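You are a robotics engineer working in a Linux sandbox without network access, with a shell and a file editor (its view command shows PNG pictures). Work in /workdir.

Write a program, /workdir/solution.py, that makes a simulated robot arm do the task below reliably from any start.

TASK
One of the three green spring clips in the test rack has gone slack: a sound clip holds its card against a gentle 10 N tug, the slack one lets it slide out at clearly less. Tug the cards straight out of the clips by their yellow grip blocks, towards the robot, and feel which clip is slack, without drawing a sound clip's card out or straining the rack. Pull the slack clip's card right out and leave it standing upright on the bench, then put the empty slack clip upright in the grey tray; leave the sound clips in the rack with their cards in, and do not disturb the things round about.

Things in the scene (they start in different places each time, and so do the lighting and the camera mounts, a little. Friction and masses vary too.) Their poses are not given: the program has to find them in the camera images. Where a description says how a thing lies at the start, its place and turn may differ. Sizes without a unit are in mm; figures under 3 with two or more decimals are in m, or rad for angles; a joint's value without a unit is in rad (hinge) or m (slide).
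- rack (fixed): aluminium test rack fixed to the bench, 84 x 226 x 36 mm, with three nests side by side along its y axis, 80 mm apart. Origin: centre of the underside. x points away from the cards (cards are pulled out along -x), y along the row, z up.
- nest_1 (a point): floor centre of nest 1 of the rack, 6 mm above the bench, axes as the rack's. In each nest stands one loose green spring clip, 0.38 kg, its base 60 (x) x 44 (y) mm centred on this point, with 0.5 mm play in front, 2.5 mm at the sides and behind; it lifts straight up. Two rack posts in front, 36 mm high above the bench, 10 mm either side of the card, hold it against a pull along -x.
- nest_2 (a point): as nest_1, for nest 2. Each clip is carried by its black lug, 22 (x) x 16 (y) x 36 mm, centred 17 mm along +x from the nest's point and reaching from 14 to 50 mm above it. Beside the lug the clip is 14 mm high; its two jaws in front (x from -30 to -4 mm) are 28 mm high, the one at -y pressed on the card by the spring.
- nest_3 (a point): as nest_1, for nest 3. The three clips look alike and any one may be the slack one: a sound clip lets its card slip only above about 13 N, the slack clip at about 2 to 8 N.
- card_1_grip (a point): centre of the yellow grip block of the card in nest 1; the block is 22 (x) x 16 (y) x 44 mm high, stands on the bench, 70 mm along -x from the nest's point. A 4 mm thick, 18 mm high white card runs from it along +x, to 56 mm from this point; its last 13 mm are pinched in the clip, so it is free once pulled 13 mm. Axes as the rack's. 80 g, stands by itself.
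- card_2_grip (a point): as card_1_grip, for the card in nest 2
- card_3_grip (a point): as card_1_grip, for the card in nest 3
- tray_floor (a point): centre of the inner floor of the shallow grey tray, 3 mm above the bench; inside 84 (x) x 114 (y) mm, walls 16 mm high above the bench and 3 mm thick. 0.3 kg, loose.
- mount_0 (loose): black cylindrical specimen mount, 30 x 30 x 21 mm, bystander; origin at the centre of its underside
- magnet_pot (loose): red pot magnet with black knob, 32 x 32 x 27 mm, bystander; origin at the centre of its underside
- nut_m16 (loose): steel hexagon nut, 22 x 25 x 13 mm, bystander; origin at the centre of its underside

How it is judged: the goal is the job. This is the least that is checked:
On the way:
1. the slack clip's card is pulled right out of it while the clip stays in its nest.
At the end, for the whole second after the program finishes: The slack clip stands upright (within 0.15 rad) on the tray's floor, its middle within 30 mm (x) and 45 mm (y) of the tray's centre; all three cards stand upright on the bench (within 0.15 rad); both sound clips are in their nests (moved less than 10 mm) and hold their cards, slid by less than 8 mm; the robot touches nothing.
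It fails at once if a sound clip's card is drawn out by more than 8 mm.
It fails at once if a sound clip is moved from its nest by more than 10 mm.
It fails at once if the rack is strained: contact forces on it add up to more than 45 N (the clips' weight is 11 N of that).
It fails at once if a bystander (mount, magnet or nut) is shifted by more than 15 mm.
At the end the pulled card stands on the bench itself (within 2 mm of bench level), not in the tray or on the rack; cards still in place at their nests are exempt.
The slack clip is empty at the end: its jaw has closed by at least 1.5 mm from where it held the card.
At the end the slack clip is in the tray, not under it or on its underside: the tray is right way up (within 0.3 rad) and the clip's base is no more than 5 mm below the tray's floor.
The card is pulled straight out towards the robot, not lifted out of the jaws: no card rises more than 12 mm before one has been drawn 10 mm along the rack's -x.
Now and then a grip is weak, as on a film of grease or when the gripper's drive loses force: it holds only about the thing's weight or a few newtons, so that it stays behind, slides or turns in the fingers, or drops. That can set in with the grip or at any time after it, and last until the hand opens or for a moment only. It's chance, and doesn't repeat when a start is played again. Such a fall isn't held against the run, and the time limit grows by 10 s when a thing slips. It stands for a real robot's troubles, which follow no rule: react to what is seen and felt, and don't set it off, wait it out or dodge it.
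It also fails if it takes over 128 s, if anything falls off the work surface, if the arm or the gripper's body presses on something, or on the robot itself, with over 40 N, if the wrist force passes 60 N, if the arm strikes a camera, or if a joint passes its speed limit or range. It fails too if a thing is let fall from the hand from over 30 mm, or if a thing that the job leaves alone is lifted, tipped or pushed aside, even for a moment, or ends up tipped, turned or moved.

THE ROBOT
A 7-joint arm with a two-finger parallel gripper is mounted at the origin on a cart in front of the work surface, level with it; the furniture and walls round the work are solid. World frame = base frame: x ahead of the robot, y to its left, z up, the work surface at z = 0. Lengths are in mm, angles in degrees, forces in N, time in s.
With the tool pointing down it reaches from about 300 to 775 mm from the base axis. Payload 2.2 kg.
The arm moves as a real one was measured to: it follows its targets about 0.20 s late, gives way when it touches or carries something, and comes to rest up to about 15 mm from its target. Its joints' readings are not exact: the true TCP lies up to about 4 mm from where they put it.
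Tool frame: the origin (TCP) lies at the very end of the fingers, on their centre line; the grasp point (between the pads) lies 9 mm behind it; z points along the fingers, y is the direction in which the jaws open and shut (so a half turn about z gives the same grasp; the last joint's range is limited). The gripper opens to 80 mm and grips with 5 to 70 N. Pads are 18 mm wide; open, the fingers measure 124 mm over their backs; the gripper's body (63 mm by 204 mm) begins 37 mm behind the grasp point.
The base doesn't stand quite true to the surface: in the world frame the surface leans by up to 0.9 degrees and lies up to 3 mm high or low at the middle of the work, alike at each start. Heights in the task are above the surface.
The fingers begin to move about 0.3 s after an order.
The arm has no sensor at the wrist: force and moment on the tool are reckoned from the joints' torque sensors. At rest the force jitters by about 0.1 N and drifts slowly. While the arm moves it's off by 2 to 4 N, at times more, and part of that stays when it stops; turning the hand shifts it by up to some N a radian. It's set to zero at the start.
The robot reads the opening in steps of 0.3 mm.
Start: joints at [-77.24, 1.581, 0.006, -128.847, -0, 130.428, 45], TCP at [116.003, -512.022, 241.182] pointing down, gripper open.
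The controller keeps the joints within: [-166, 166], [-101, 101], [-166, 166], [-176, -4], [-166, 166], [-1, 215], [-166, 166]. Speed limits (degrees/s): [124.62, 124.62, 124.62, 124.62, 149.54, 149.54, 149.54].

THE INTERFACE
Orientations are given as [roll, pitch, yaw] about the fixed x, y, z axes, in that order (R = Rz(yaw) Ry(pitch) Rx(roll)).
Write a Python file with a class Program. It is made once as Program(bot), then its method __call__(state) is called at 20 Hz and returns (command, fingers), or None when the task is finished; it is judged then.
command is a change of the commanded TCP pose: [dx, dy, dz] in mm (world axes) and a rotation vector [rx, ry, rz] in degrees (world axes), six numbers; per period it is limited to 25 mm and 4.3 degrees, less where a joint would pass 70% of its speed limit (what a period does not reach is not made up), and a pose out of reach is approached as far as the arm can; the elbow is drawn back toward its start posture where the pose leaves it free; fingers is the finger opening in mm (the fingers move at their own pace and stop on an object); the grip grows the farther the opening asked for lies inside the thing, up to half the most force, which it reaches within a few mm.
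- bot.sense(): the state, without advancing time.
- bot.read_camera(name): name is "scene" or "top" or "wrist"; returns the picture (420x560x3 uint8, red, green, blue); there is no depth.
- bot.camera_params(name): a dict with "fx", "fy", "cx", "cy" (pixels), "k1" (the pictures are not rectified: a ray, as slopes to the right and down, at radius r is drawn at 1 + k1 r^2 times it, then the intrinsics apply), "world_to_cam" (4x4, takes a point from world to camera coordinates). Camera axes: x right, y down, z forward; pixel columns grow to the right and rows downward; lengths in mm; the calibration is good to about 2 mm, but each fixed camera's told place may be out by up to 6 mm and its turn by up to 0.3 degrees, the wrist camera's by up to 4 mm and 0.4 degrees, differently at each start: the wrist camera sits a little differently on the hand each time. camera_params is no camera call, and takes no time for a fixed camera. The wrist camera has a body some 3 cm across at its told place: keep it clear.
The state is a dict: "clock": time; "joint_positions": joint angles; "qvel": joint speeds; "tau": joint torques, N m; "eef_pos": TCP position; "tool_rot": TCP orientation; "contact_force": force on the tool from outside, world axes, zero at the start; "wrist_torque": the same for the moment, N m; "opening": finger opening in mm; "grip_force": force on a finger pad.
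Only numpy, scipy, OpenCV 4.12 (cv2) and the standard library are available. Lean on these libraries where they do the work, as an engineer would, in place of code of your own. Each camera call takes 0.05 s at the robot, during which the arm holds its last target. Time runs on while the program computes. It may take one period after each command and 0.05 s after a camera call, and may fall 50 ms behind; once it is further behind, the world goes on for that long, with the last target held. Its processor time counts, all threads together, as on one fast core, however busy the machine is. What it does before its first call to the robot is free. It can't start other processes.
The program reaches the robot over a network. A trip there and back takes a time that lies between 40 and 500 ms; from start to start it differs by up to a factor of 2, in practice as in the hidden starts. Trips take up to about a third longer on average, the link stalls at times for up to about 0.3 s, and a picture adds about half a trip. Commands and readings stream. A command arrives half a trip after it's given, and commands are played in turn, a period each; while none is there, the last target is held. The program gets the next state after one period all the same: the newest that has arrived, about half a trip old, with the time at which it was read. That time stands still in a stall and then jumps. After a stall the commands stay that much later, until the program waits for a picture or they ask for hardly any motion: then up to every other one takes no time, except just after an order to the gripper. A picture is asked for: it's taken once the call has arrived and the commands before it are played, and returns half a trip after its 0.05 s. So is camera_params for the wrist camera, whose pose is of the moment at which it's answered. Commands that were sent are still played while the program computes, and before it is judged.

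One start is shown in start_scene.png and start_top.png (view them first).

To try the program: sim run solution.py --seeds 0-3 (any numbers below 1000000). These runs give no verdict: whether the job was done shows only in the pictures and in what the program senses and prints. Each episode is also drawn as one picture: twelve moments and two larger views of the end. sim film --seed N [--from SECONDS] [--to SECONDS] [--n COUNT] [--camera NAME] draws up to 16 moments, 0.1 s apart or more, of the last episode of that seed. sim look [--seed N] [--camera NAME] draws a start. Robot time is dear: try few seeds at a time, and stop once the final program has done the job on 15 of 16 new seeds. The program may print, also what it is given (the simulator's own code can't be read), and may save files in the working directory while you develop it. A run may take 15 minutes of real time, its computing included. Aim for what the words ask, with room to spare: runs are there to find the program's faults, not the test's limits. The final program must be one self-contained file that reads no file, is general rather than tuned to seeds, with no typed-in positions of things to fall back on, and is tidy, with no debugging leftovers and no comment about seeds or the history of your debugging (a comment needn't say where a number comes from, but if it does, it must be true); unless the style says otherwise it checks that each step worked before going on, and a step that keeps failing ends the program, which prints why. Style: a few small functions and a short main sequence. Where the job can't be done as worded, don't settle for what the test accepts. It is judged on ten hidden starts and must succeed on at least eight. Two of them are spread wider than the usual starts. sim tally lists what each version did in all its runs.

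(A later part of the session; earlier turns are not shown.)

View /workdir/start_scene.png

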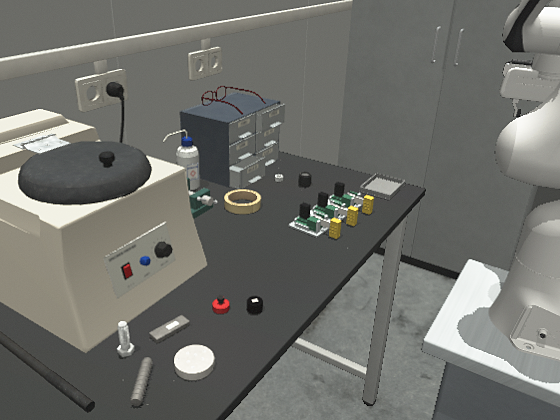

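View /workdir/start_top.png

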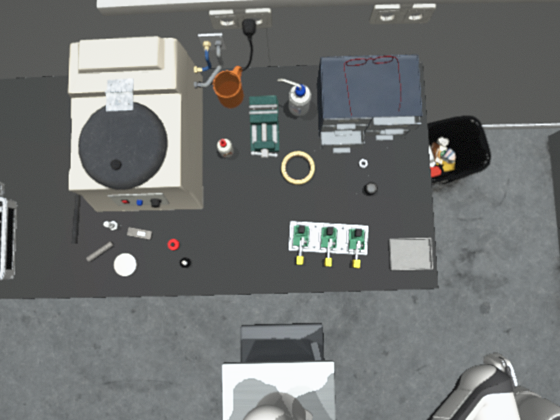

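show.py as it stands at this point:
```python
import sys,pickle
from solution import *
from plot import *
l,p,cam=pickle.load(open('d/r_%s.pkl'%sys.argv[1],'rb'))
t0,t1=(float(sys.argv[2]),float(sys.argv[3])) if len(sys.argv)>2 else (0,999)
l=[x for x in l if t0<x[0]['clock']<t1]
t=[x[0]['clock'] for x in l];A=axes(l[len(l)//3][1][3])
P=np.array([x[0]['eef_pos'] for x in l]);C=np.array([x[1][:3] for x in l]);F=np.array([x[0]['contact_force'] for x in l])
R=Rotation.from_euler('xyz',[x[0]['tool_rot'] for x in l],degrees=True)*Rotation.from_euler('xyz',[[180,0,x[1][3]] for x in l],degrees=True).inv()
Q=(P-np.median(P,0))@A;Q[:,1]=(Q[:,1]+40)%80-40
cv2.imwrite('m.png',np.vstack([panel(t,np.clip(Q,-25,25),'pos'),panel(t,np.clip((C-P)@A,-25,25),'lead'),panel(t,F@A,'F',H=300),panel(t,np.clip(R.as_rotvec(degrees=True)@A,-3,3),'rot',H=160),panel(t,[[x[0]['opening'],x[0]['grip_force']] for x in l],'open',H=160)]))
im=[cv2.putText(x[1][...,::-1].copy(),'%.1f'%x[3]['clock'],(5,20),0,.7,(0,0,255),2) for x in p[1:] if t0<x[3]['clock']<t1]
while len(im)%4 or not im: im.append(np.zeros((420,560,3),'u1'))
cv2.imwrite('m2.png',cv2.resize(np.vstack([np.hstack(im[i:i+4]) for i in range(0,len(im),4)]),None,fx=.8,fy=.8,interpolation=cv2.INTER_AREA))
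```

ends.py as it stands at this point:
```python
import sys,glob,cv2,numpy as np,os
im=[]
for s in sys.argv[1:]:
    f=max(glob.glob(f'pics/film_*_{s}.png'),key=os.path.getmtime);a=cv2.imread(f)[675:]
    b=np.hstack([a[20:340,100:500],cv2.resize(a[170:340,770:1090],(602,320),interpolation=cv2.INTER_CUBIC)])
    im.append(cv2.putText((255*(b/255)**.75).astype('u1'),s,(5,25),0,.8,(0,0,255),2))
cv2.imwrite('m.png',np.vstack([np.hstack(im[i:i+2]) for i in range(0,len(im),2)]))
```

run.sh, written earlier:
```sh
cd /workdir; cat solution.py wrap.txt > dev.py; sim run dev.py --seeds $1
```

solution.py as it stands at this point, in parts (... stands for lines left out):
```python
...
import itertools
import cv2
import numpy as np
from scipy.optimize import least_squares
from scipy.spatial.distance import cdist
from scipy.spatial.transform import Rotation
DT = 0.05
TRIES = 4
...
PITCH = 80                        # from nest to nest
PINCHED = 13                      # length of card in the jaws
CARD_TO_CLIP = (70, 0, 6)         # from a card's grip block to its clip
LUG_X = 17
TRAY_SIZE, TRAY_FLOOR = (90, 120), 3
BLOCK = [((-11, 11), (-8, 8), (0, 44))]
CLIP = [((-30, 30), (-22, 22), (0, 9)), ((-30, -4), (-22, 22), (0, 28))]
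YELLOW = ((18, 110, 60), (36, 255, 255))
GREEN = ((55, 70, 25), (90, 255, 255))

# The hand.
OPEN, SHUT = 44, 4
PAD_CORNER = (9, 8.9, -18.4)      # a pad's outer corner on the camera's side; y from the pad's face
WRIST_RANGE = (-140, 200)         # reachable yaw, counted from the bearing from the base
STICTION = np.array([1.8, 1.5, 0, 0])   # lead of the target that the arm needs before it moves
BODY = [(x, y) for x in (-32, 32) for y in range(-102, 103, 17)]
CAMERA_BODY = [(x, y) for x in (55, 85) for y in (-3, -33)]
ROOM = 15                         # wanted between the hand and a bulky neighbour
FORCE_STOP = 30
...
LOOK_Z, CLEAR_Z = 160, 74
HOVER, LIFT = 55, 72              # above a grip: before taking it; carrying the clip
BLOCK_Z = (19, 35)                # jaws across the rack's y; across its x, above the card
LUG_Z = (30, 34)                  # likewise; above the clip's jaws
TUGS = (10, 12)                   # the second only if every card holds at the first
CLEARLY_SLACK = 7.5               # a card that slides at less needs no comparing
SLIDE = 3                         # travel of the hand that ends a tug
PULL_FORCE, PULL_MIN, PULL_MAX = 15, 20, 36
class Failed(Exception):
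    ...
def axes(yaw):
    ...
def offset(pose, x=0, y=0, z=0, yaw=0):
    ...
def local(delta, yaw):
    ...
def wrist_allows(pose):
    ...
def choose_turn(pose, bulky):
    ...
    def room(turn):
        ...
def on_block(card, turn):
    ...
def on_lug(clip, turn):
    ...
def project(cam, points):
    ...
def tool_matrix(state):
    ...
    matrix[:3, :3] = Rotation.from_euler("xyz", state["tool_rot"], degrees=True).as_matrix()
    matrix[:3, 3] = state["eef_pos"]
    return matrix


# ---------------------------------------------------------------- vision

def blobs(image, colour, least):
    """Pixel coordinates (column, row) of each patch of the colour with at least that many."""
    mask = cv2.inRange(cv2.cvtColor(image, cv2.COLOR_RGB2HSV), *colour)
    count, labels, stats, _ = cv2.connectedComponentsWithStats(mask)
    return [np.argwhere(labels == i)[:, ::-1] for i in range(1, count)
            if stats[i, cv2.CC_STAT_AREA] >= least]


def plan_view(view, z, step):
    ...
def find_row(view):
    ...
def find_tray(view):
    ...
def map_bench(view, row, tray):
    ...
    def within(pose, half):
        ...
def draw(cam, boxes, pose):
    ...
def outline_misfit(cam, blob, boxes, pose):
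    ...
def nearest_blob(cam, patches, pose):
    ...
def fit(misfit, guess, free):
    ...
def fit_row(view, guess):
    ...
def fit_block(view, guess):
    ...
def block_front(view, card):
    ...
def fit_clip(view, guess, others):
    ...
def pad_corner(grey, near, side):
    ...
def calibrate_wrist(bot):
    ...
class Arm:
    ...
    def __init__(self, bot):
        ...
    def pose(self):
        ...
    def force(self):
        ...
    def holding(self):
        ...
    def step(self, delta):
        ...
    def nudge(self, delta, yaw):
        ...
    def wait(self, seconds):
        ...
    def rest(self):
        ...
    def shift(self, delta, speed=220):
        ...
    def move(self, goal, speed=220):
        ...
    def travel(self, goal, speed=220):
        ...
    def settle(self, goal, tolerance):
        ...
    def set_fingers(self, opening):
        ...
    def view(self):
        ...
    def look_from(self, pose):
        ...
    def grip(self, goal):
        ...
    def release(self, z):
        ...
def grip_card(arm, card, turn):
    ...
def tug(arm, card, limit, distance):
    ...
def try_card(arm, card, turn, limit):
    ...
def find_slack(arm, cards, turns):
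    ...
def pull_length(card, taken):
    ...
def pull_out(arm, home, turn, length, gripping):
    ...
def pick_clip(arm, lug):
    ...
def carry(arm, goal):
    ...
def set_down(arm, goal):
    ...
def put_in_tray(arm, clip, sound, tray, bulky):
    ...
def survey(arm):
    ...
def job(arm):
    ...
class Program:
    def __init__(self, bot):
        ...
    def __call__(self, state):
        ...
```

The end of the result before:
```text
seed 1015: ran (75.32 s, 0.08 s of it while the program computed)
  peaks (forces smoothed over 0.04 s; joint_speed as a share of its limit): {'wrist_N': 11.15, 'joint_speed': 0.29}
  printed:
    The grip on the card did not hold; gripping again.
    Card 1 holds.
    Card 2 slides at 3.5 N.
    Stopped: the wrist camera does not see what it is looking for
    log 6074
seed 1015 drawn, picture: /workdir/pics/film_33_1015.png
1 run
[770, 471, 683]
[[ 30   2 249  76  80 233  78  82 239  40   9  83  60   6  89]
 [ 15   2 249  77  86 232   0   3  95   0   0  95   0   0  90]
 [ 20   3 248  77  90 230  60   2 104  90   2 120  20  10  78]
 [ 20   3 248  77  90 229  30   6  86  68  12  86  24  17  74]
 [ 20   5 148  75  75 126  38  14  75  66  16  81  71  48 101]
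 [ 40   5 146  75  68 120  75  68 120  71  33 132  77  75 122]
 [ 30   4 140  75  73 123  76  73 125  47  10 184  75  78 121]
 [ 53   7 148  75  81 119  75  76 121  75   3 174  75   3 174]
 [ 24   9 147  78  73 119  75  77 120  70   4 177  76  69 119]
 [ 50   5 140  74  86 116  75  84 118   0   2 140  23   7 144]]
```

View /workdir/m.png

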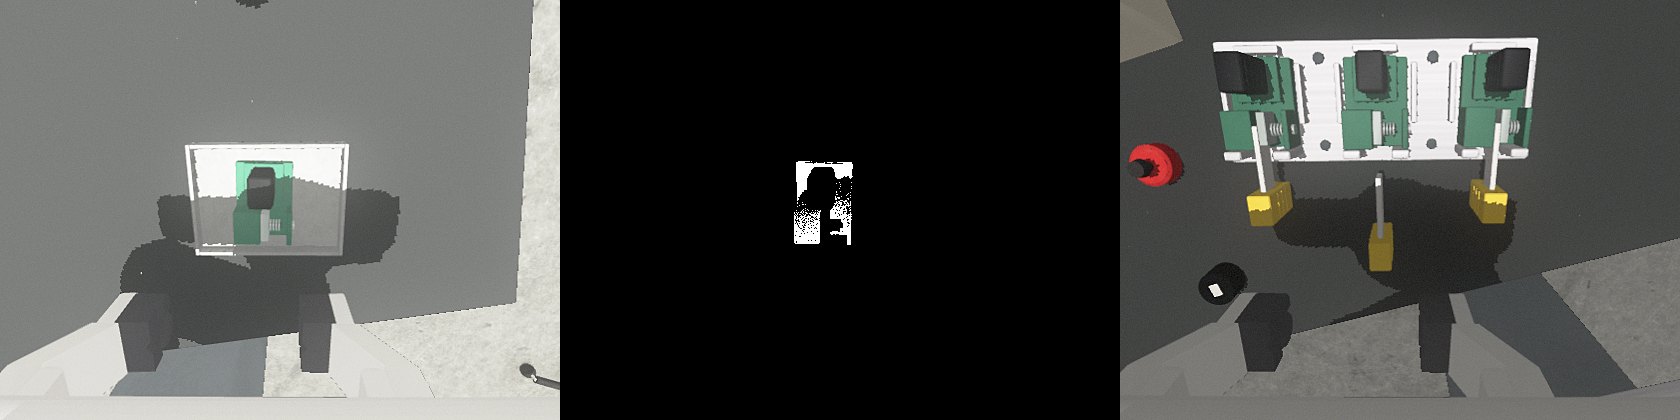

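```bash
cd /workdir; cp solution.py old.py; python3 - <<'E'
s=open('solution.py').read()
def rep(a,b):
    global s
    assert a in s,a
    s=s.replace(a,b)
rep('''    mask = cv2.inRange(cv2.cvtColor(image, cv2.COLOR_RGB2HSV), *colour)
''','''    cast = np.median((image[::4, ::4] + 1.0) / (image[::4, ::4].mean(-1, keepdims=True) + 1), axis=(0, 1))
    balanced = cv2.transform(cv2.medianBlur(image, 3), np.diag(1 / cast))    # most of the scene is grey
    mask = cv2.inRange(cv2.cvtColor(balanced, cv2.COLOR_RGB2HSV), *colour)
''')
rep("YELLOW = ((18, 110, 60), (36, 255, 255))","YELLOW = ((18, 80, 60), (36, 255, 255))     # HSV; glare can leave the colours pale")
rep("GREEN = ((55, 70, 25), (90, 255, 255))","GREEN = ((60, 40, 28), (90, 255, 255))")
open('solution.py','w').write(s)
E
cat > t4.py <<'E'
import pickle,glob,old,solution as new
from solution import *
np.set_printoptions(precision=1,suppress=True)
def box(b): return np.r_[b.min(0),b.max(0)]
for wash in (0,35):
  worst={}
  for f in sorted(glob.glob('d/r_*')):
    l,p,cam=pickle.load(open(f,'rb'))
    for k,(n,im,_,st) in enumerate(p):
        if n!='wrist' or k==0: continue
        w=cv2.add(im,(wash,)*3+(0,))
        for name,least in(('YELLOW',200),('GREEN',800)):
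            A=old.blobs(im,getattr(old,name),least);B=new.blobs(w,getattr(new,name),least)
            if len(A)!=len(B): print(wash,f,k,name,[len(a) for a in A],[(len(b),box(b)) for b in B])
            for a in A:
                d=min((np.abs(box(a)-box(b)).max() for b in B),default=999);worst.setdefault(name,[]).append(d)
                if d>3: print('  diff',wash,f,k,name,d,box(a))
  print(wash,{k:np.bincount(np.minimum(v,5)) for k,v in worst.items()})
cam=pickle.load(open(glob.glob('d/start*')[0],'rb'))['top'][1]
D=[]
for k in list(range(1,9))+list(range(11,23))+list(range(38,138)):
    top=cv2.imread(f'pics/look_{k}.png')[...,::-1].copy(),cam
    D.append(new.find_row(top)-old.find_row(top))
print(np.abs(D).max(0),np.std(D,0))
E
python3 t4.py
```

```text
0 d/r_5888.pkl 2 YELLOW [1428, 981, 1375] [(2029, array([523,   0, 559,  75])), (990, array([260, 167, 284, 211])), (1462, array([141, 168, 185, 211])), (1390, array([362, 168, 403, 211]))]
0 d/r_5888.pkl 3 YELLOW [2611, 4299] [(2847, array([454,   0, 559,  65])), (2631, array([221, 203, 264, 278])), (4344, array([ 36, 205, 125, 280]))]
  diff 0 d/r_5888.pkl 3 GREEN 16 [  0  16 113 164]
  diff 0 d/r_5888.pkl 4 GREEN 25 [  0   0  37 218]
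  diff 0 d/r_5888.pkl 5 GREEN 15 [  0  26 105 178]
  diff 0 d/r_5888.pkl 6 GREEN 21 [  0   0  48 210]
  diff 0 d/r_5888.pkl 7 GREEN 18 [  0   0  47 182]
0 d/r_5888.pkl 8 YELLOW [1510, 1219, 1019] [(2237, array([491,   0, 559,  91])), (1532, array([116, 179, 164, 223])), (1232, array([339, 179, 374, 223])), (1022, array([239, 221, 264, 270]))]
  diff 0 d/r_5888.pkl 8 GREEN 5 [ 90  57 164 147]
0 d/r_5938.pkl 10 GREEN [5053, 4851, 5559] [(5127, array([220,  18, 291, 121])), (4981, array([343,  20, 424, 123])), (4907, array([455,  23, 535, 126])), (847, array([515,  83, 554, 126]))]
  diff 0 d/r_5938.pkl 10 GREEN 19 [455  24 554 125]
0 d/r_6064.pkl 10 GREEN [4893, 4730, 4676, 821] [(5028, array([227,  26, 297, 127])), (4812, array([347,  27, 428, 128])), (5599, array([459,  29, 557, 129]))]
  diff 0 d/r_6064.pkl 10 GREEN 18 [459  29 539 128]
  diff 0 d/r_6064.pkl 10 GREEN 60 [519  87 557 129]
  diff 0 d/r_6074.pkl 3 GREEN 14 [  0  20 113 174]
  diff 0 d/r_6074.pkl 4 GREEN 13 [  0   0  46 207]
  diff 0 d/r_6074.pkl 5 GREEN 16 [  0   0  33 178]
  diff 0 d/r_6074.pkl 6 GREEN 11 [  0  18 115 170]
0 d/r_6074.pkl 7 GREEN [4053, 19949, 1443] [(5833, array([  0,   0,  59, 214])), (24271, array([125,   0, 308, 214]))]
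  diff 0 d/r_6074.pkl 7 GREEN 18 [  0   0  41 214]
  diff 0 d/r_6074.pkl 7 GREEN 167 [292 113 308 213]
  diff 0 d/r_6074.pkl 8 GREEN 8 [  0  16 116 165]
0 d/r_6074.pkl 9 GREEN [4924, 20070, 19004, 1363] [(6729, array([  0,   0,  61, 212])), (24410, array([125,   0, 310, 215])), (22415, array([417,   0, 559, 216]))]
  diff 0 d/r_6074.pkl 9 GREEN 18 [  0   0  43 211]
  diff 0 d/r_6074.pkl 9 GREEN 14 [431   0 559 216]
  diff 0 d/r_6074.pkl 9 GREEN 167 [292 113 309 214]
  diff 0 d/r_6074.pkl 10 GREEN 15 [  0   0  44 181]
  diff 0 d/r_6074.pkl 10 GREEN 13 [432   0 559 187]
0 d/r_6074.pkl 12 GREEN [] [(3030, array([233, 161, 292, 244]))]
0 d/r_6091.pkl 11 YELLOW [] [(201, array([507,  30, 557,  59]))]
0 d/r_6099.pkl 2 YELLOW [1549, 1038, 1425] [(286, array([541,   0, 559,  24])), (1567, array([132, 160, 178, 203])), (1051, array([255, 160, 280, 204])), (1436, array([360, 161, 401, 205]))]
0 d/r_6103.pkl 2 YELLOW [1016, 1267, 1529] [(2308, array([516,   0, 559,  90])), (1493, array([365, 155, 409, 198])), (1044, array([261, 157, 286, 201])), (1566, array([138, 159, 183, 203]))]
0 d/r_6103.pkl 3 YELLOW [3027, 5014] [(3786, array([443,   0, 542, 122])), (3059, array([218, 208, 264, 290])), (5056, array([ 21, 210, 118, 291]))]
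0 d/r_6103.pkl 4 YELLOW [7002, 4350] [(2983, array([522,   0, 559, 107])), (7095, array([183, 255, 257, 397])), (4384, array([  0, 257,  61, 361]))]
0 d/r_6103.pkl 5 YELLOW [3746, 7008] [(2024, array([524,   0, 559,  84])), (3784, array([  0, 239,  55, 334])), (7091, array([183, 254, 257, 397]))]
0 d/r_6103.pkl 6 YELLOW [2058, 1594, 1015] [(1132, array([376,   0, 428, 124])), (2093, array([  0, 176,  62, 220])), (1630, array([114, 177, 161, 222])), (1053, array([240, 219, 265, 268]))]
0 {'YELLOW': array([ 78, 126]), 'GREEN': array([ 52, 135,  10,   2,   0,  21])}
  diff 35 d/r_5888.pkl 6 GREEN 8 [  0   0  48 210]
  diff 35 d/r_5888.pkl 7 GREEN 11 [  0   0  47 182]
35 d/r_5938.pkl 10 GREEN [5053, 4851, 5559] [(5093, array([220,  18, 291, 121])), (4926, array([343,  21, 424, 123])), (4862, array([455,  24, 535, 126])), (831, array([515,  83, 554, 126]))]
  diff 35 d/r_5938.pkl 10 GREEN 19 [455  24 554 125]
35 d/r_6064.pkl 10 GREEN [4893, 4730, 4676, 821] [(4959, array([227,  26, 297, 127])), (4760, array([347,  27, 427, 128])), (5539, array([459,  29, 557, 129]))]
  diff 35 d/r_6064.pkl 10 GREEN 18 [459  29 539 128]
  diff 35 d/r_6064.pkl 10 GREEN 60 [519  87 557 129]
35 d/r_6074.pkl 5 GREEN [2505, 22365] [(2936, array([  0,   0,  36, 178])), (22788, array([116,   0, 311, 183])), (808, array([256, 136, 290, 167]))]
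35 d/r_6074.pkl 7 GREEN [4053, 19949, 1443] [(4473, array([  0,   0,  43, 214])), (21811, array([125,   0, 308, 214]))]
  diff 35 d/r_6074.pkl 7 GREEN 167 [292 113 308 213]
35 d/r_6074.pkl 9 GREEN [4924, 20070, 19004, 1363] [(5466, array([  0,   0,  44, 211])), (21954, array([125,   0, 309, 215])), (19774, array([430,   0, 559, 216]))]
  diff 35 d/r_6074.pkl 9 GREEN 167 [292 113 309 214]
  diff 35 d/r_6074.pkl 10 GREEN 4 [  0   0  44 181]
35 d/r_6074.pkl 12 GREEN [] [(2933, array([233, 161, 292, 244]))]
35 {'YELLOW': array([110,  94]), 'GREEN': array([ 89, 111,   9,   3,   1,   7])}
[1.1 0.5 0.  0.3] [0.2 0.2 0.  0.1]
```

```bash
cd /workdir; cat > t5.py <<'E'
import pickle,glob
from solution import *
out=[]
for n,k in((5888,3),(5888,8),(6074,11),(6074,12),(5938,10),(6091,11),(6099,-1),(6091,-1),(5888,-2)):
    l,p,cam=pickle.load(open(f'd/r_{n}.pkl','rb'));im=p[k][1];o=im[...,::-1].copy()
    for col,least,c in((GREEN,800,(0,0,255)),(YELLOW,200,(255,0,0))):
        for b in blobs(im,col,least): cv2.polylines(o,[cv2.convexHull(b.astype(np.int32))],True,c)
    out.append(o)
cv2.imwrite('m.png',np.vstack([np.hstack(out[i:i+3]) for i in(0,3,6)]))
E
python3 t5.py
```

View /workdir/m.png

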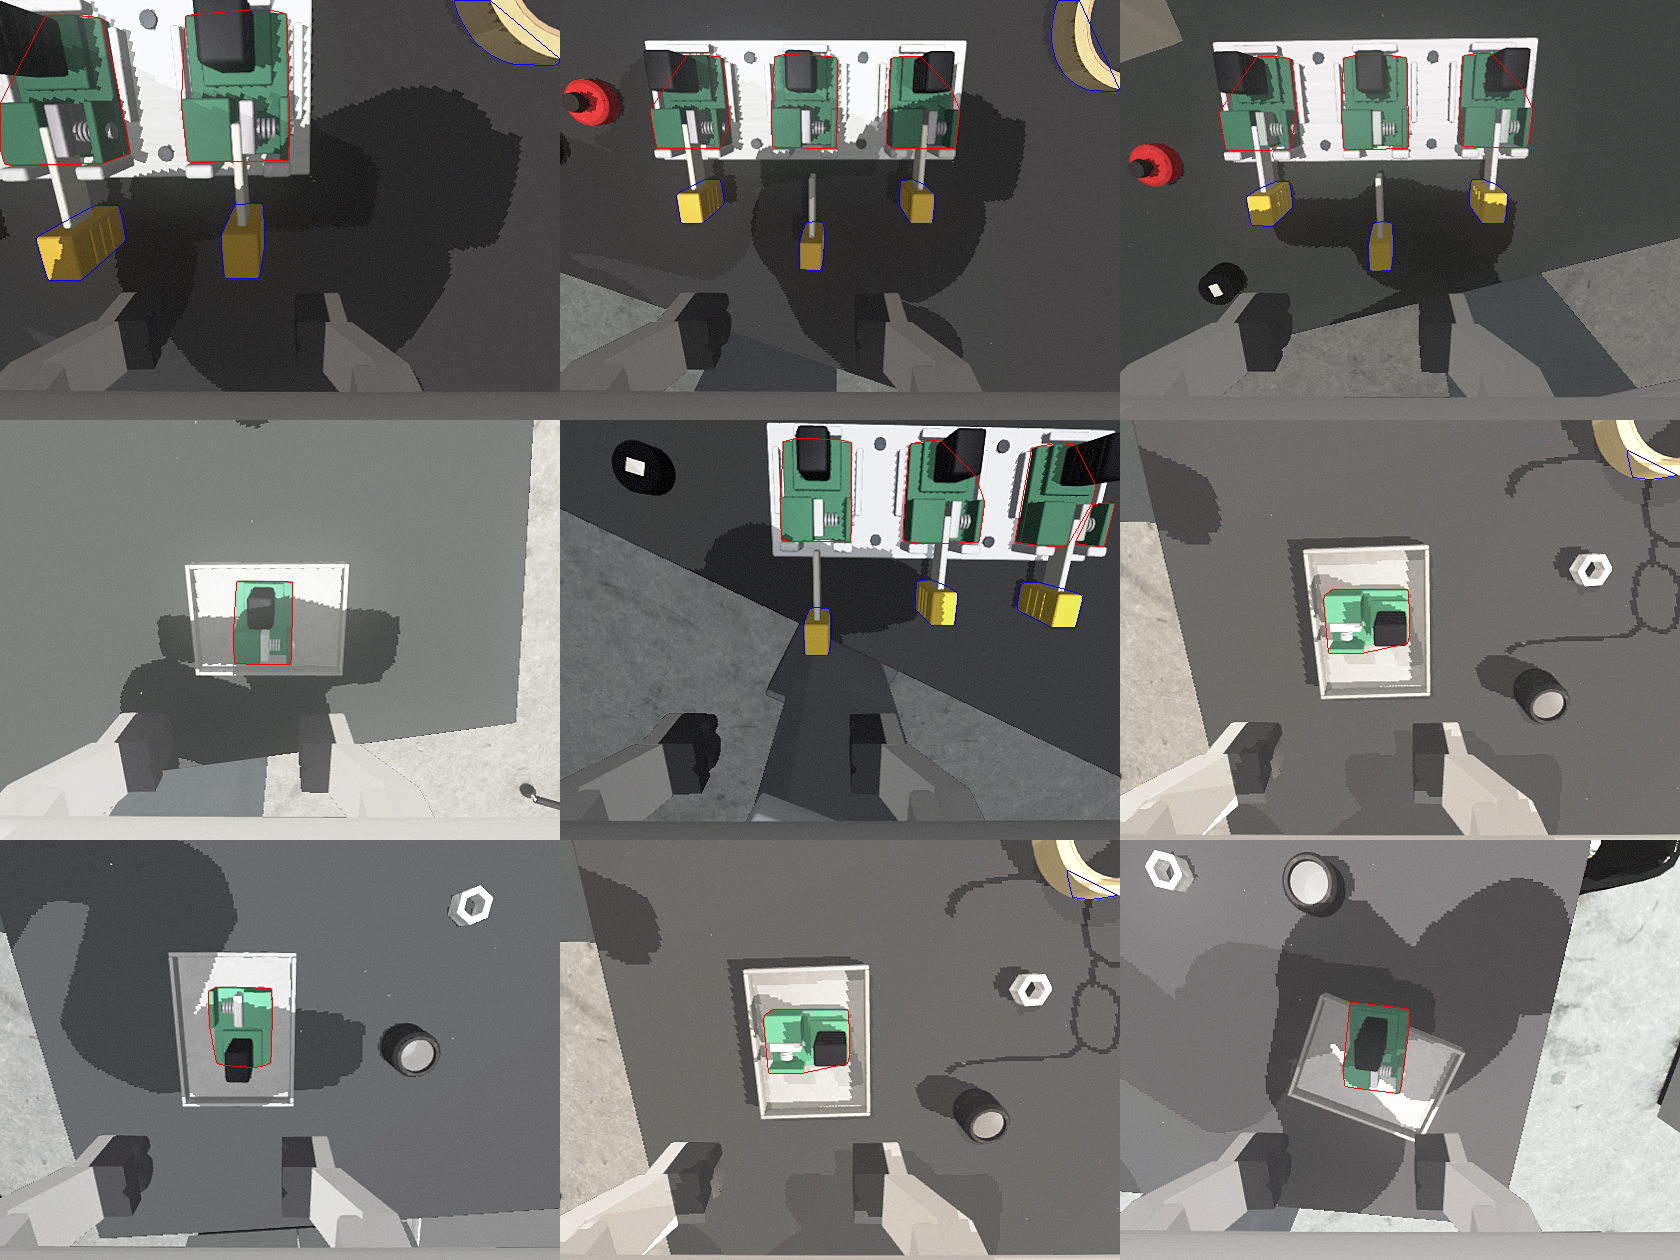

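```bash
cd /workdir; python3 show.py 6074 11 34
```

View /workdir/m.png

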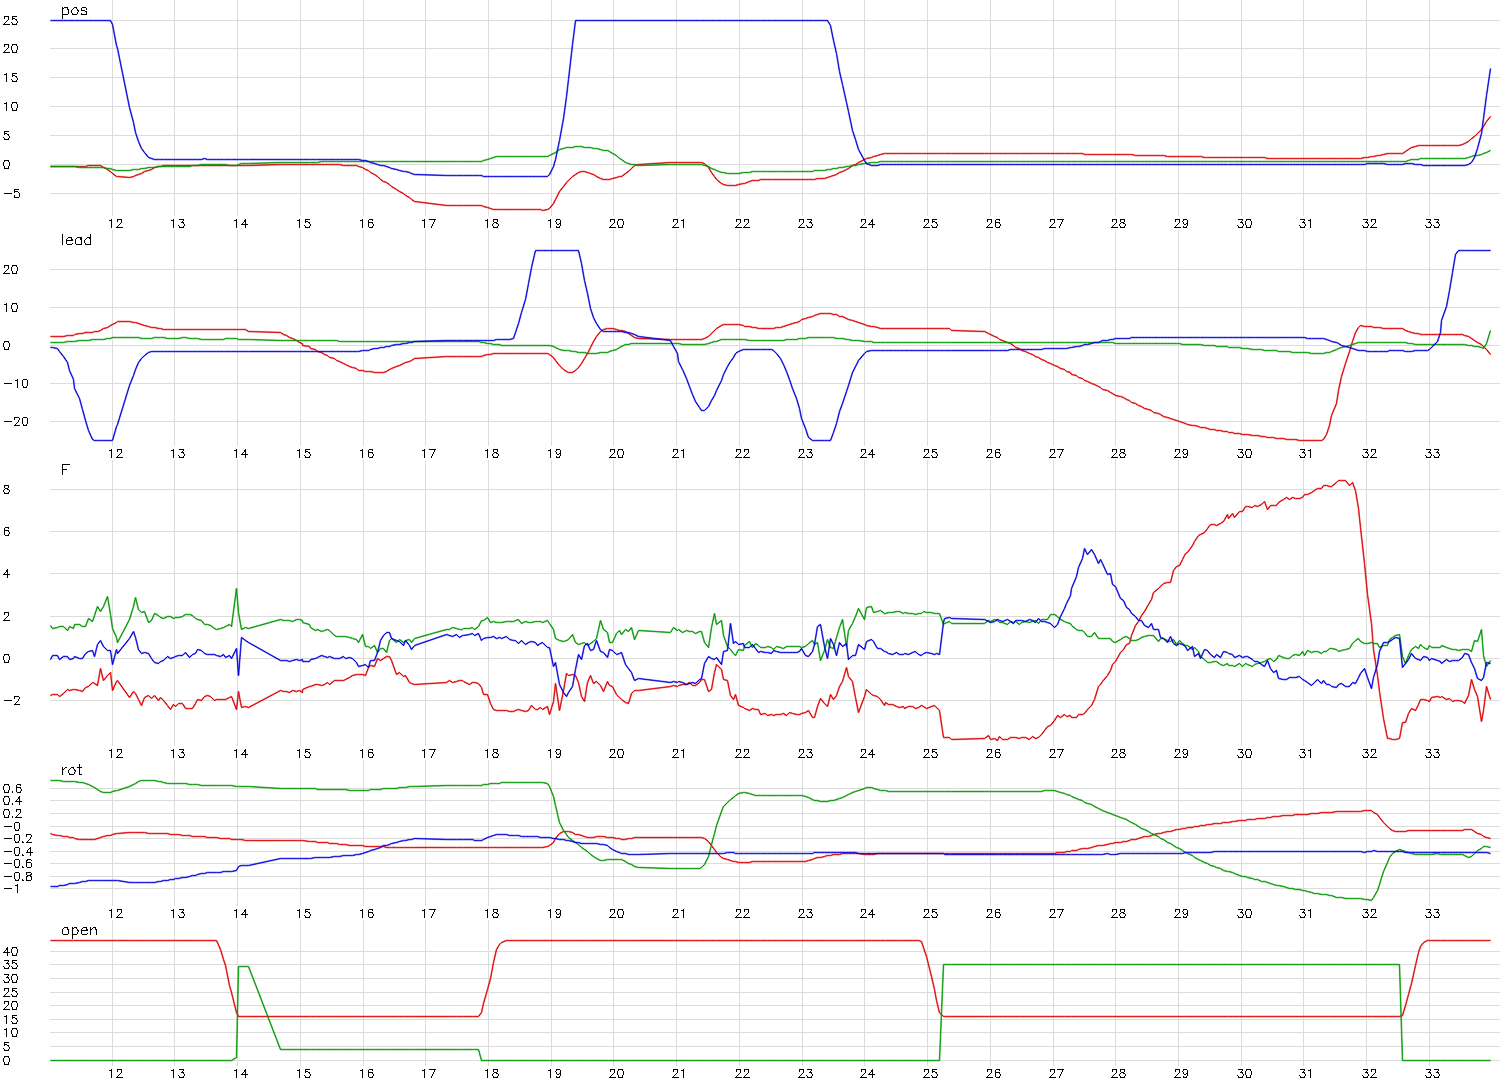

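```bash
cd /workdir; sim run solution.py --seeds 2000-2003 | grep -v -e drawn -e printed; sim run solution.py --seeds 2004-2007 | grep -v -e drawn -e printed; python3 ends.py $(seq 2000 2007)
```

View /workdir/m.png

```text
seed 2000: ran (78.68 s, 0.14 s of it while the program computed)
  peaks (forces smoothed over 0.04 s; joint_speed as a share of its limit): {'wrist_N': 10.2, 'joint_speed': 0.31}
    Card 1 holds.
    Card 2 holds.
    Card 3 slides at 4.3 N.
    Stopped: the slack clip is not standing upright
seed 2001: ran (82.91 s, 0.11 s of it while the program computed)
  peaks (forces smoothed over 0.04 s; joint_speed as a share of its limit): {'wrist_N': 10.81, 'joint_speed': 0.37}
    Card 1 holds.
    Card 2 holds.
    Card 3 slides at 5.4 N.
    The clip is not seated in the tray; taking it again.
    Done: clip 3 was slack and stands in the tray.
seed 2002: ran (49.22 s, 0.19 s of it while the program computed)
  peaks (forces smoothed over 0.04 s; joint_speed as a share of its limit): {'wrist_N': 4.88, 'joint_speed': 0.29}
    Card 1 slides at 3.8 N.
    Done: clip 1 was slack and stands in the tray.
seed 2003: ran (80.9 s, 0.12 s of it while the program computed)
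  peaks (forces smoothed over 0.04 s; joint_speed as a share of its limit): {'wrist_N': 10.55, 'joint_speed': 0.32}
    Card 1 holds.
    Card 2 holds.
    Card 3 slides at 3.7 N.
    Done: clip 3 was slack and stands in the tray.
4 run
seed 2004: ran (88.65 s, 0.12 s of it while the program computed)
  peaks (forces smoothed over 0.04 s; joint_speed as a share of its limit): {'wrist_N': 10.64, 'joint_speed': 0.31}
    Card 1 holds.
    The grip on the card did not hold; gripping again.
    Card 2 holds.
    Card 3 slides at 3.6 N.
    Done: clip 3 was slack and stands in the tray.
seed 2005: ran (63.37 s, 0.12 s of it while the program computed)
  peaks (forces smoothed over 0.04 s; joint_speed as a share of its limit): {'wrist_N': 10.87, 'joint_speed': 0.29}
    Card 1 holds.
    Card 2 slides at 3.8 N.
    Done: clip 2 was slack and stands in the tray.
seed 2006: ran (81.02 s, 0.06 s of it while the program computed)
  peaks (forces smoothed over 0.04 s; joint_speed as a share of its limit): {'wrist_N': 11.36, 'joint_speed': 0.34}
    The grip on the card did not hold; gripping again.
    Card 1 holds.
    The grip on the card did not hold; gripping again.
    Card 2 slides at 3.5 N.
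    Done: clip 2 was slack and stands in the tray.
seed 2007: ran (69.59 s, 0.12 s of it while the program computed)
  peaks (forces smoothed over 0.04 s; joint_speed as a share of its limit): {'wrist_N': 11.34, 'joint_speed': 0.32}
    Card 1 holds.
    Card 2 slides at 3.5 N.
    Done: clip 2 was slack and stands in the tray.
4 run
```

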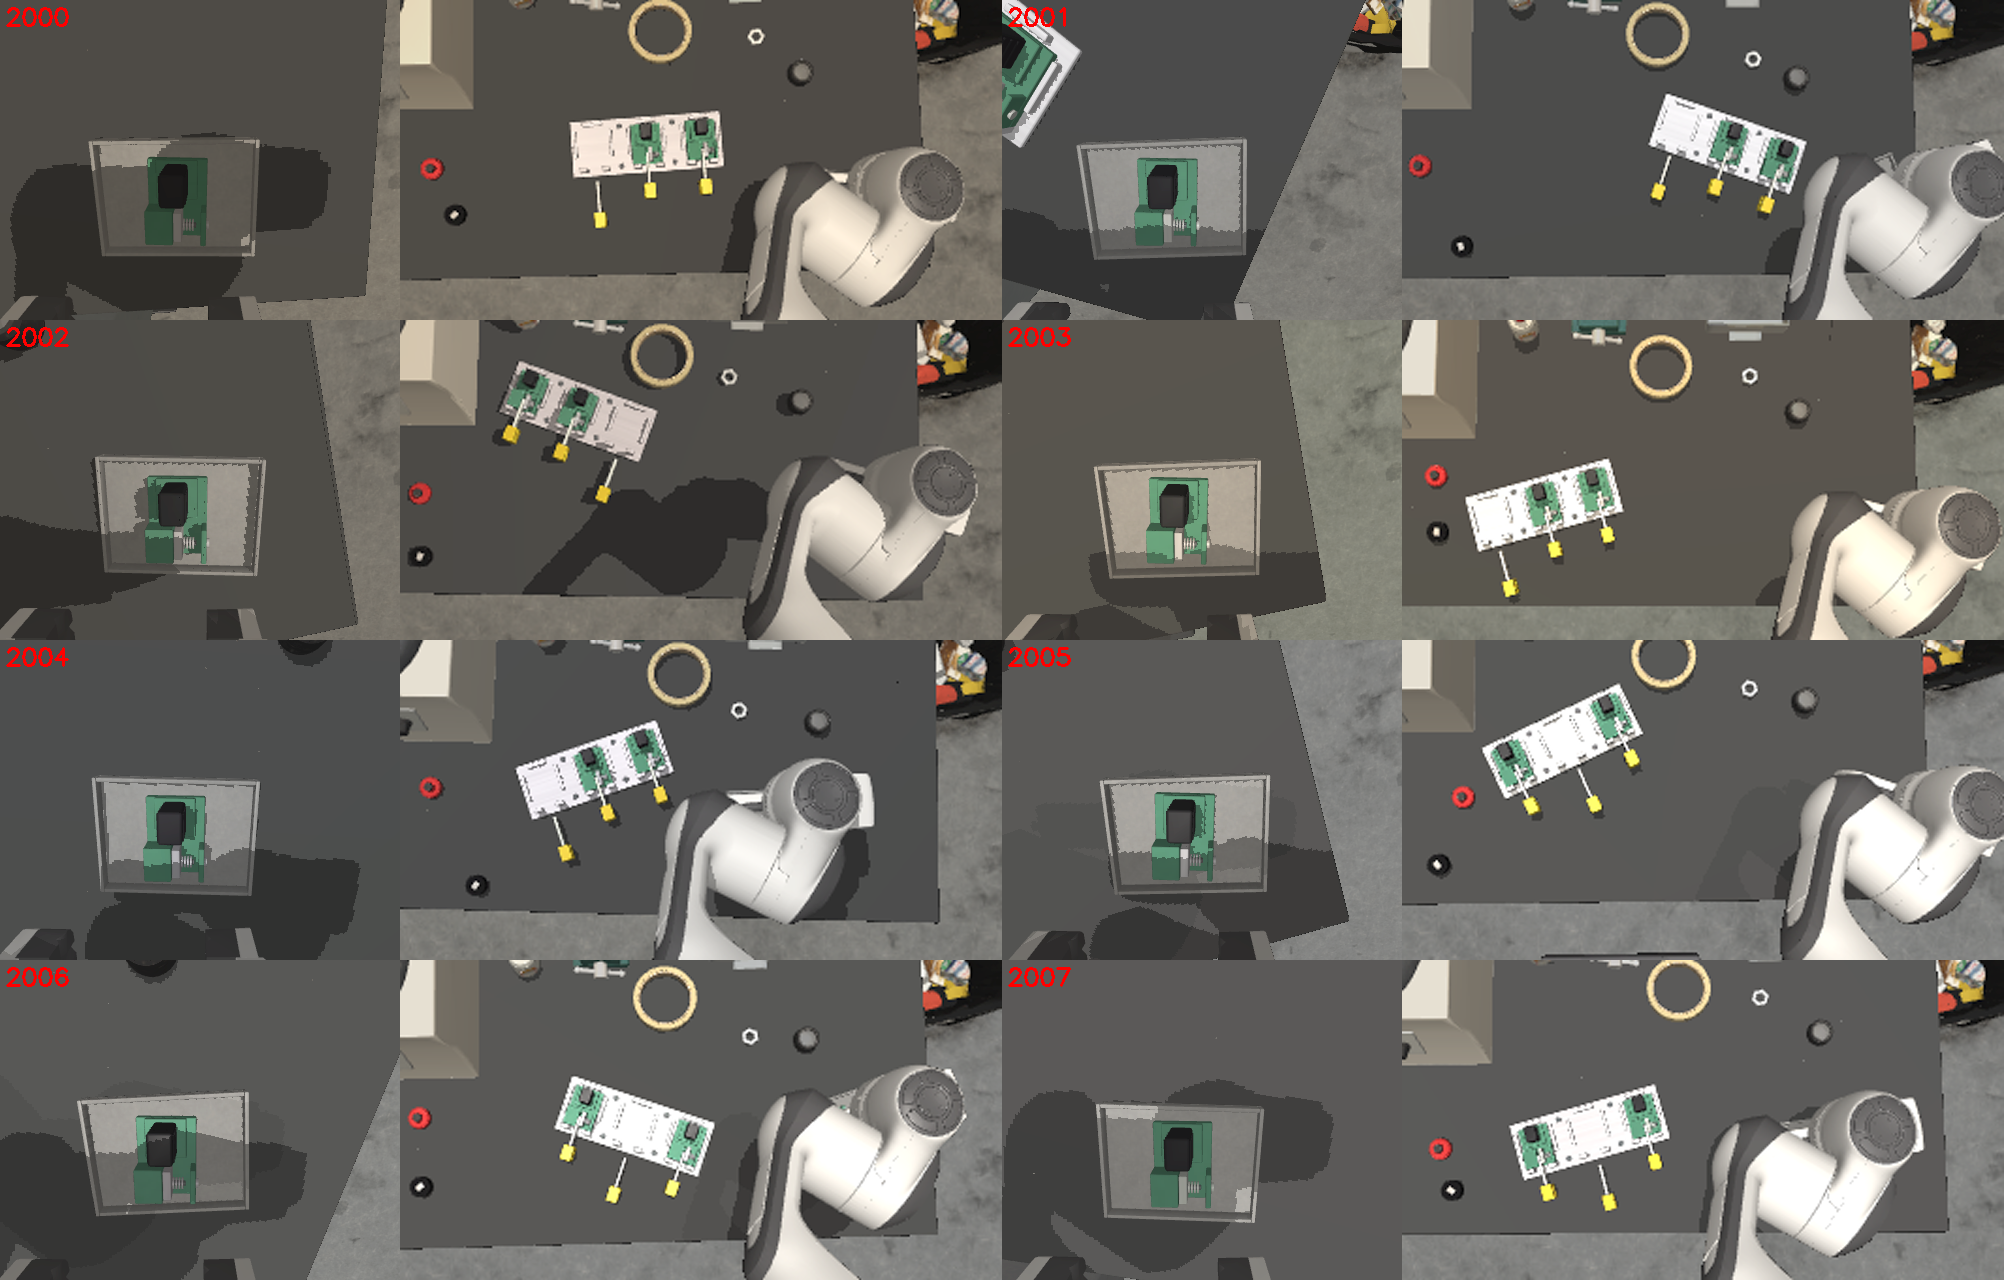

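```bash
cd /workdir; sh run.sh 2000 | tee out.txt; python3 - <<'E'
import pickle,re
from solution import *
n=re.search(r'log (\d+)',open('out.txt').read())[1]
l,p,cam=pickle.load(open(f'd/r_{n}.pkl','rb'))
im=p[-1][1];o=im[...,::-1].copy()
B=blobs(im,GREEN,1);print([len(b) for b in B])
for b,c in zip(B,itertools.cycle([(0,0,255),(255,0,0),(0,255,255)])): o[b[:,1],b[:,0]]=c
cv2.imwrite('m.png',cv2.resize(np.hstack([im[120:280,170:360,::-1],o[120:280,170:360]]),None,fx=4,fy=4,interpolation=0))
print(cv2.cvtColor(im,cv2.COLOR_RGB2HSV)[165:250:8,235:295:12].reshape(11,-1))
E
```

View /workdir/m.png

```text
seed 2000: ran (77.8 s, 0.2 s of it while the program computed)
  peaks (forces smoothed over 0.04 s; joint_speed as a share of its limit): {'wrist_N': 10.24, 'joint_speed': 0.31}
  printed:
    Card 1 holds.
    Card 2 holds.
    Card 3 slides at 4.6 N.
    Stopped: the slack clip is not standing upright
    log 5996
seed 2000 drawn, picture: /workdir/pics/film_42_2000.png
1 run
[9, 1320, 1416, 1439, 2, 4]
[[ 50  45 126  24  25 104  20  25  90  68  54 122  65  64 116]
 [ 64  49 129  27  28 100  30  17  90  64  49 125  69  64 119]
 [ 64  58 132  26  22  94  38  31  91  64  47 124  69  67 118]
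 [ 68  65 126  26  21  84  48  28  92  66  51 121  67  58 118]
 [ 65  70 120  34  23  78  30  12  88  65  48 121  68  62 120]
 [ 69  69 100  40  11  68  45  19  80  68  54 118  66  51 106]
 [ 71  73 119  70  75 116  23  15 153  69  57 116  69  56 119]
 [ 69  78 115  68  73 119  18  16 156  45  14 110  70  61 117]
 [ 72  79 119  70  88 119  10  14 160  68  67 115  71  63 117]
 [ 71  81 119  71  83 113   7  14 161  27  17 135  70  70 120]
 [ 18  22 141  13  17 136  26  13 137  24  19 134  27  19 135]]
```

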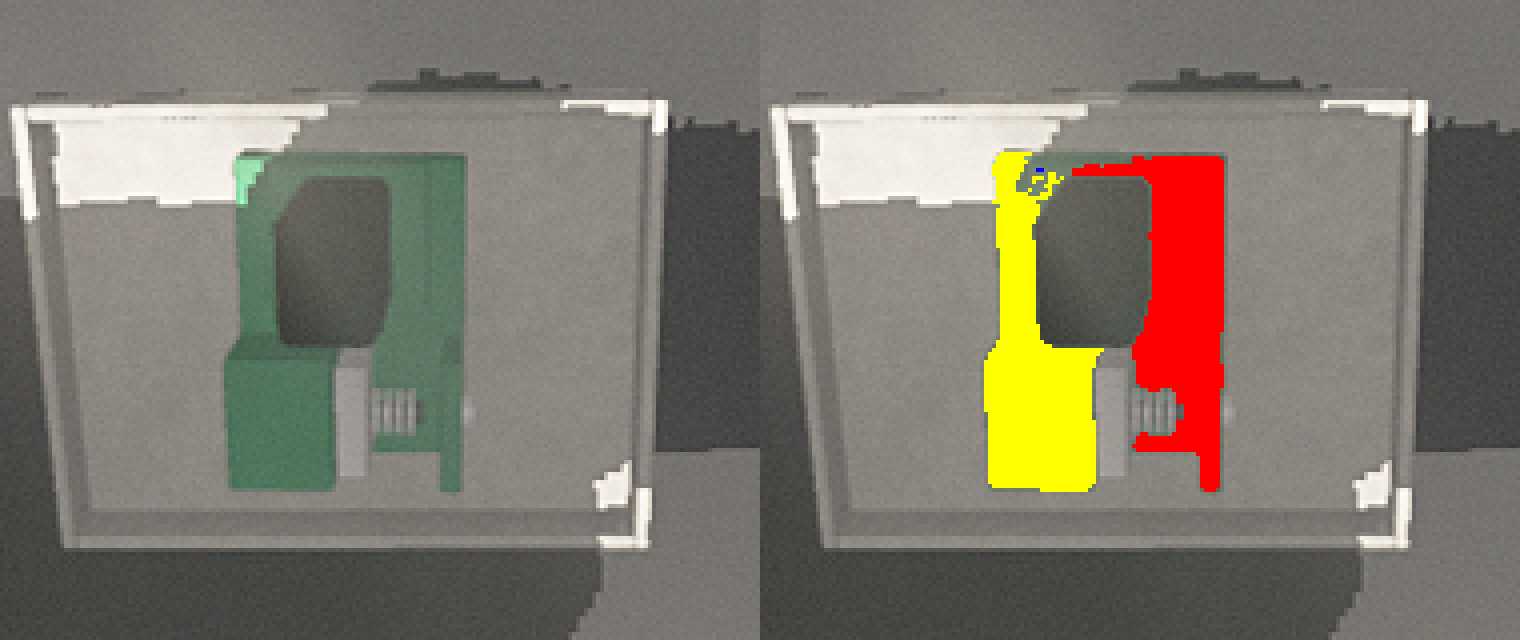

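```bash
cd /workdir; python3 - <<'E'
s=open('solution.py').read()
def rep(a,b):
    global s
    assert a in s,a
    s=s.replace(a,b)
rep('''    mask = cv2.inRange(cv2.cvtColor(balanced, cv2.COLOR_RGB2HSV), *colour)
''','''    mask = cv2.inRange(cv2.cvtColor(balanced, cv2.COLOR_RGB2LAB), *colour)
    mask = cv2.morphologyEx(mask, cv2.MORPH_OPEN, np.ones((3, 3)))
    mask = cv2.morphologyEx(mask, cv2.MORPH_CLOSE, cv2.getStructuringElement(cv2.MORPH_ELLIPSE, (13, 13)))
''')
rep("YELLOW = ((18, 80, 60), (36, 255, 255))     # HSV; glare can leave the colours pale","YELLOW = ((0, 100, 146), (255, 145, 255))   # Lab ranges, wide because glare pales the colours")
rep("GREEN = ((60, 40, 28), (90, 255, 255))","GREEN = ((0, 0, 120), (255, 121, 165))")
open('solution.py','w').write(s)
E
cat > t6.py <<'E'
import pickle,glob,old,solution as new
from solution import *
np.set_printoptions(precision=1,suppress=True)
def view(p,cam,im): return im,dict(cam,world_to_cam=cam['world_to_cam']@np.linalg.inv(tool_matrix(p[3])))
yy,xx=np.mgrid[:420,:560]
def flare(im,a): return np.clip(im+a*np.exp(-((xx-250)**2+(yy-160)**2)/2/90**2)[...,None]*[1,.95,.88],0,255).astype('u1')
def errs(v,g,col,least,M,free):
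    b=nearest_blob(v[1],blobs(v[0],col,least),g);return fit(lambda p:outline_misfit(v[1],b,M,p),g,free)
for name,f_ in(('plain',lambda i:i),('flare',lambda i:flare(i,45)),('dark',lambda i:(i*.6).astype('u1'))):
  R=[];B=[];C=[]
  for f in sorted(glob.glob('d/r_*')):
    l,p,cam=pickle.load(open(f,'rb'));top=p[1][1:3];r=find_row(top);t=find_tray(top)
    ref=old.fit_row(view(p[2],cam,p[2][1]),r);row=fit_row(view(p[2],cam,f_(p[2][1])),r);R.append(row-ref)
    for q in p[3:]:
        pos=np.r_[q[3]['eef_pos'],q[3]['tool_rot'][2]];v=view(q,cam,f_(q[1]));v0=view(q,cam,q[1])
        card=min((offset(ref,y=y) for y in(-80,0,80)),key=lambda c:np.linalg.norm((c-pos)[:2]))
        near=np.linalg.norm((card-pos)[:2])<25
        if near and 60<pos[2]<110: a,e=errs(v,card,YELLOW,200,BLOCK,[0,1]);B.append(np.r_[local(a-old.fit_block(v0,card),card[3])[:2],e])
        elif near and pos[2]>140: g=offset(card,70,0,6);a,e=errs(v,g,GREEN,800,CLIP,[0,1,3]);C.append(np.r_[local(a-g,g[3])[[0,1,3]],e])
        elif pos[2]>140 and np.linalg.norm((t-pos)[:2])<80:
            a,e=min((errs(v,np.r_[(t+row-r)[:3],t[3]+k],GREEN,800,CLIP,[0,1,3]) for k in(0,90,180,270)),key=lambda x:x[1])
            print(name,f,'tray',local(a-t-np.r_[(row-r)[:3],0],t[3])[:2],round(e,1))
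  print(name,'row',np.abs(R).max(0),'block',len(B),np.abs(B).max(0),'clip',len(C),np.abs(C).max(0))
cam=pickle.load(open(glob.glob('d/start*')[0],'rb'))['top'][1]
D=[]
for k in list(range(1,9))+list(range(11,23))+list(range(38,138)):
    top=cv2.imread(f'pics/look_{k}.png')[...,::-1].copy(),cam
    D.append(new.find_row(top)-old.find_row(top))
print(np.abs(D).max(0),np.std(D,0))
E
python3 t6.py
```

```text
plain d/r_5842.pkl tray [-0.  -2.5] 0.9
plain d/r_5858.pkl tray [-1.9  0.4] 0.8
plain d/r_5888.pkl tray [21.2  3.9] 0.9
plain d/r_5888.pkl tray [3.8 0.7] 1.0
plain d/r_5938.pkl tray [-1.2 -1.1] 1.0
plain d/r_5996.pkl tray [ 2.2 -1.9] 0.8
plain d/r_6064.pkl tray [0.9 3. ] 1.1
plain d/r_6074.pkl tray [-0.4 -0.6] 1.2
plain d/r_6091.pkl tray [-0.7  2. ] 0.5
plain d/r_6099.pkl tray [1.4 2.4] 0.9
plain d/r_6146.pkl tray [-0.5  0.4] 0.9
plain row [0.2 0.1 0.7 0.1] block 27 [0.2 0.2 1.9] clip 11 [1.2 0.9 1.  1.8]
flare d/r_5842.pkl tray [-0.  -2.5] 0.9
flare d/r_5858.pkl tray [-1.9  0.5] 0.8
flare d/r_5888.pkl tray [21.2  4. ] 0.9
flare d/r_5888.pkl tray [3.8 0.8] 1.0
flare d/r_5938.pkl tray [-1.2 -1.1] 1.0
flare d/r_5996.pkl tray [ 2.2 -1.9] 0.8
flare d/r_6064.pkl tray [0.9 3. ] 1.1
flare d/r_6074.pkl tray [-0.4 -0.6] 1.2
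flare d/r_6091.pkl tray [-0.7  2. ] 0.5
flare d/r_6099.pkl tray [1.4 2.3] 0.9
flare d/r_6146.pkl tray [-0.5  0.4] 0.9
flare row [0.3 0.1 0.8 0.1] block 27 [0.2 0.2 1.9] clip 11 [1.2 0.9 1.1 1.8]
dark d/r_5842.pkl tray [ 0.1 -2.4] 1.2
dark d/r_5858.pkl tray [-2.2  0.8] 1.2
Traceback (most recent call last):
  File "/workdir/t6.py", line 13, in <module>
    ref=old.fit_row(view(p[2],cam,p[2][1]),r);row=fit_row(view(p[2],cam,f_(p[2][1])),r);R.append(row-ref)
                                                  ~~~~~~~^^^^^^^^^^^^^^^^^^^^^^^^^^^^^^
  File "/workdir/solution.py", line 212, in fit_row
    raise Failed("the grip blocks do not stand in a row")
solution.Failed: the grip blocks do not stand in a row
```

```bash
cd /workdir; python3 - <<'E'
s=open('solution.py').read()
a=s.index("def blobs(");b=s.index("    mask = cv2.morphologyEx(mask, cv2.MORPH_OPEN")
s=s[:a]+'''def balance(image):
    """The picture without its colour cast, brightened if dark; most of the scene is grey."""
    sample = image[::4, ::4].reshape(-1, 3) + 1.0
    cast = np.median(sample / sample.mean(1, keepdims=True), axis=0)
    gain = max(1, 80 / np.median(sample))
    return cv2.transform(cv2.medianBlur(image, 3), np.diag(gain / cast))


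def blobs(image, colour, least):
    """Pixel coordinates (column, row) of each patch of the colour with at least that many."""
    mask = cv2.inRange(cv2.cvtColor(balance(image), cv2.COLOR_RGB2LAB), *colour)
'''+s[b:]
s=s.replace("((0, 100, 146), (255, 145, 255))","((0, 103, 144), (255, 145, 255))")
open('solution.py','w').write(s)
E
python3 t6.py | awk '/tray/{n[$1]++; if($NF>m[$1])m[$1]=$NF; next}{print} END{for(k in n)print k,"tray pics",n[k],"worst misfit",m[k]}'
```

```text
plain row [0.  0.1 0.5 0.1] block 27 [0.2 0.2 1.9] clip 11 [1.2 0.9 1.1 1.8]
flare row [0.1 0.1 0.6 0.1] block 27 [0.2 0.2 1.9] clip 11 [1.2 0.9 1.1 1.8]
dark row [0.1 0.1 0.5 0.1] block 27 [0.2 0.2 1.9] clip 11 [1.2 0.9 1.  1.8]
[1.5 1.1 0.  0.3] [0.3 0.4 0.  0.1]
dark tray pics 11 worst misfit 1.5
plain tray pics 11 worst misfit 1.3
flare tray pics 11 worst misfit 1.2
```

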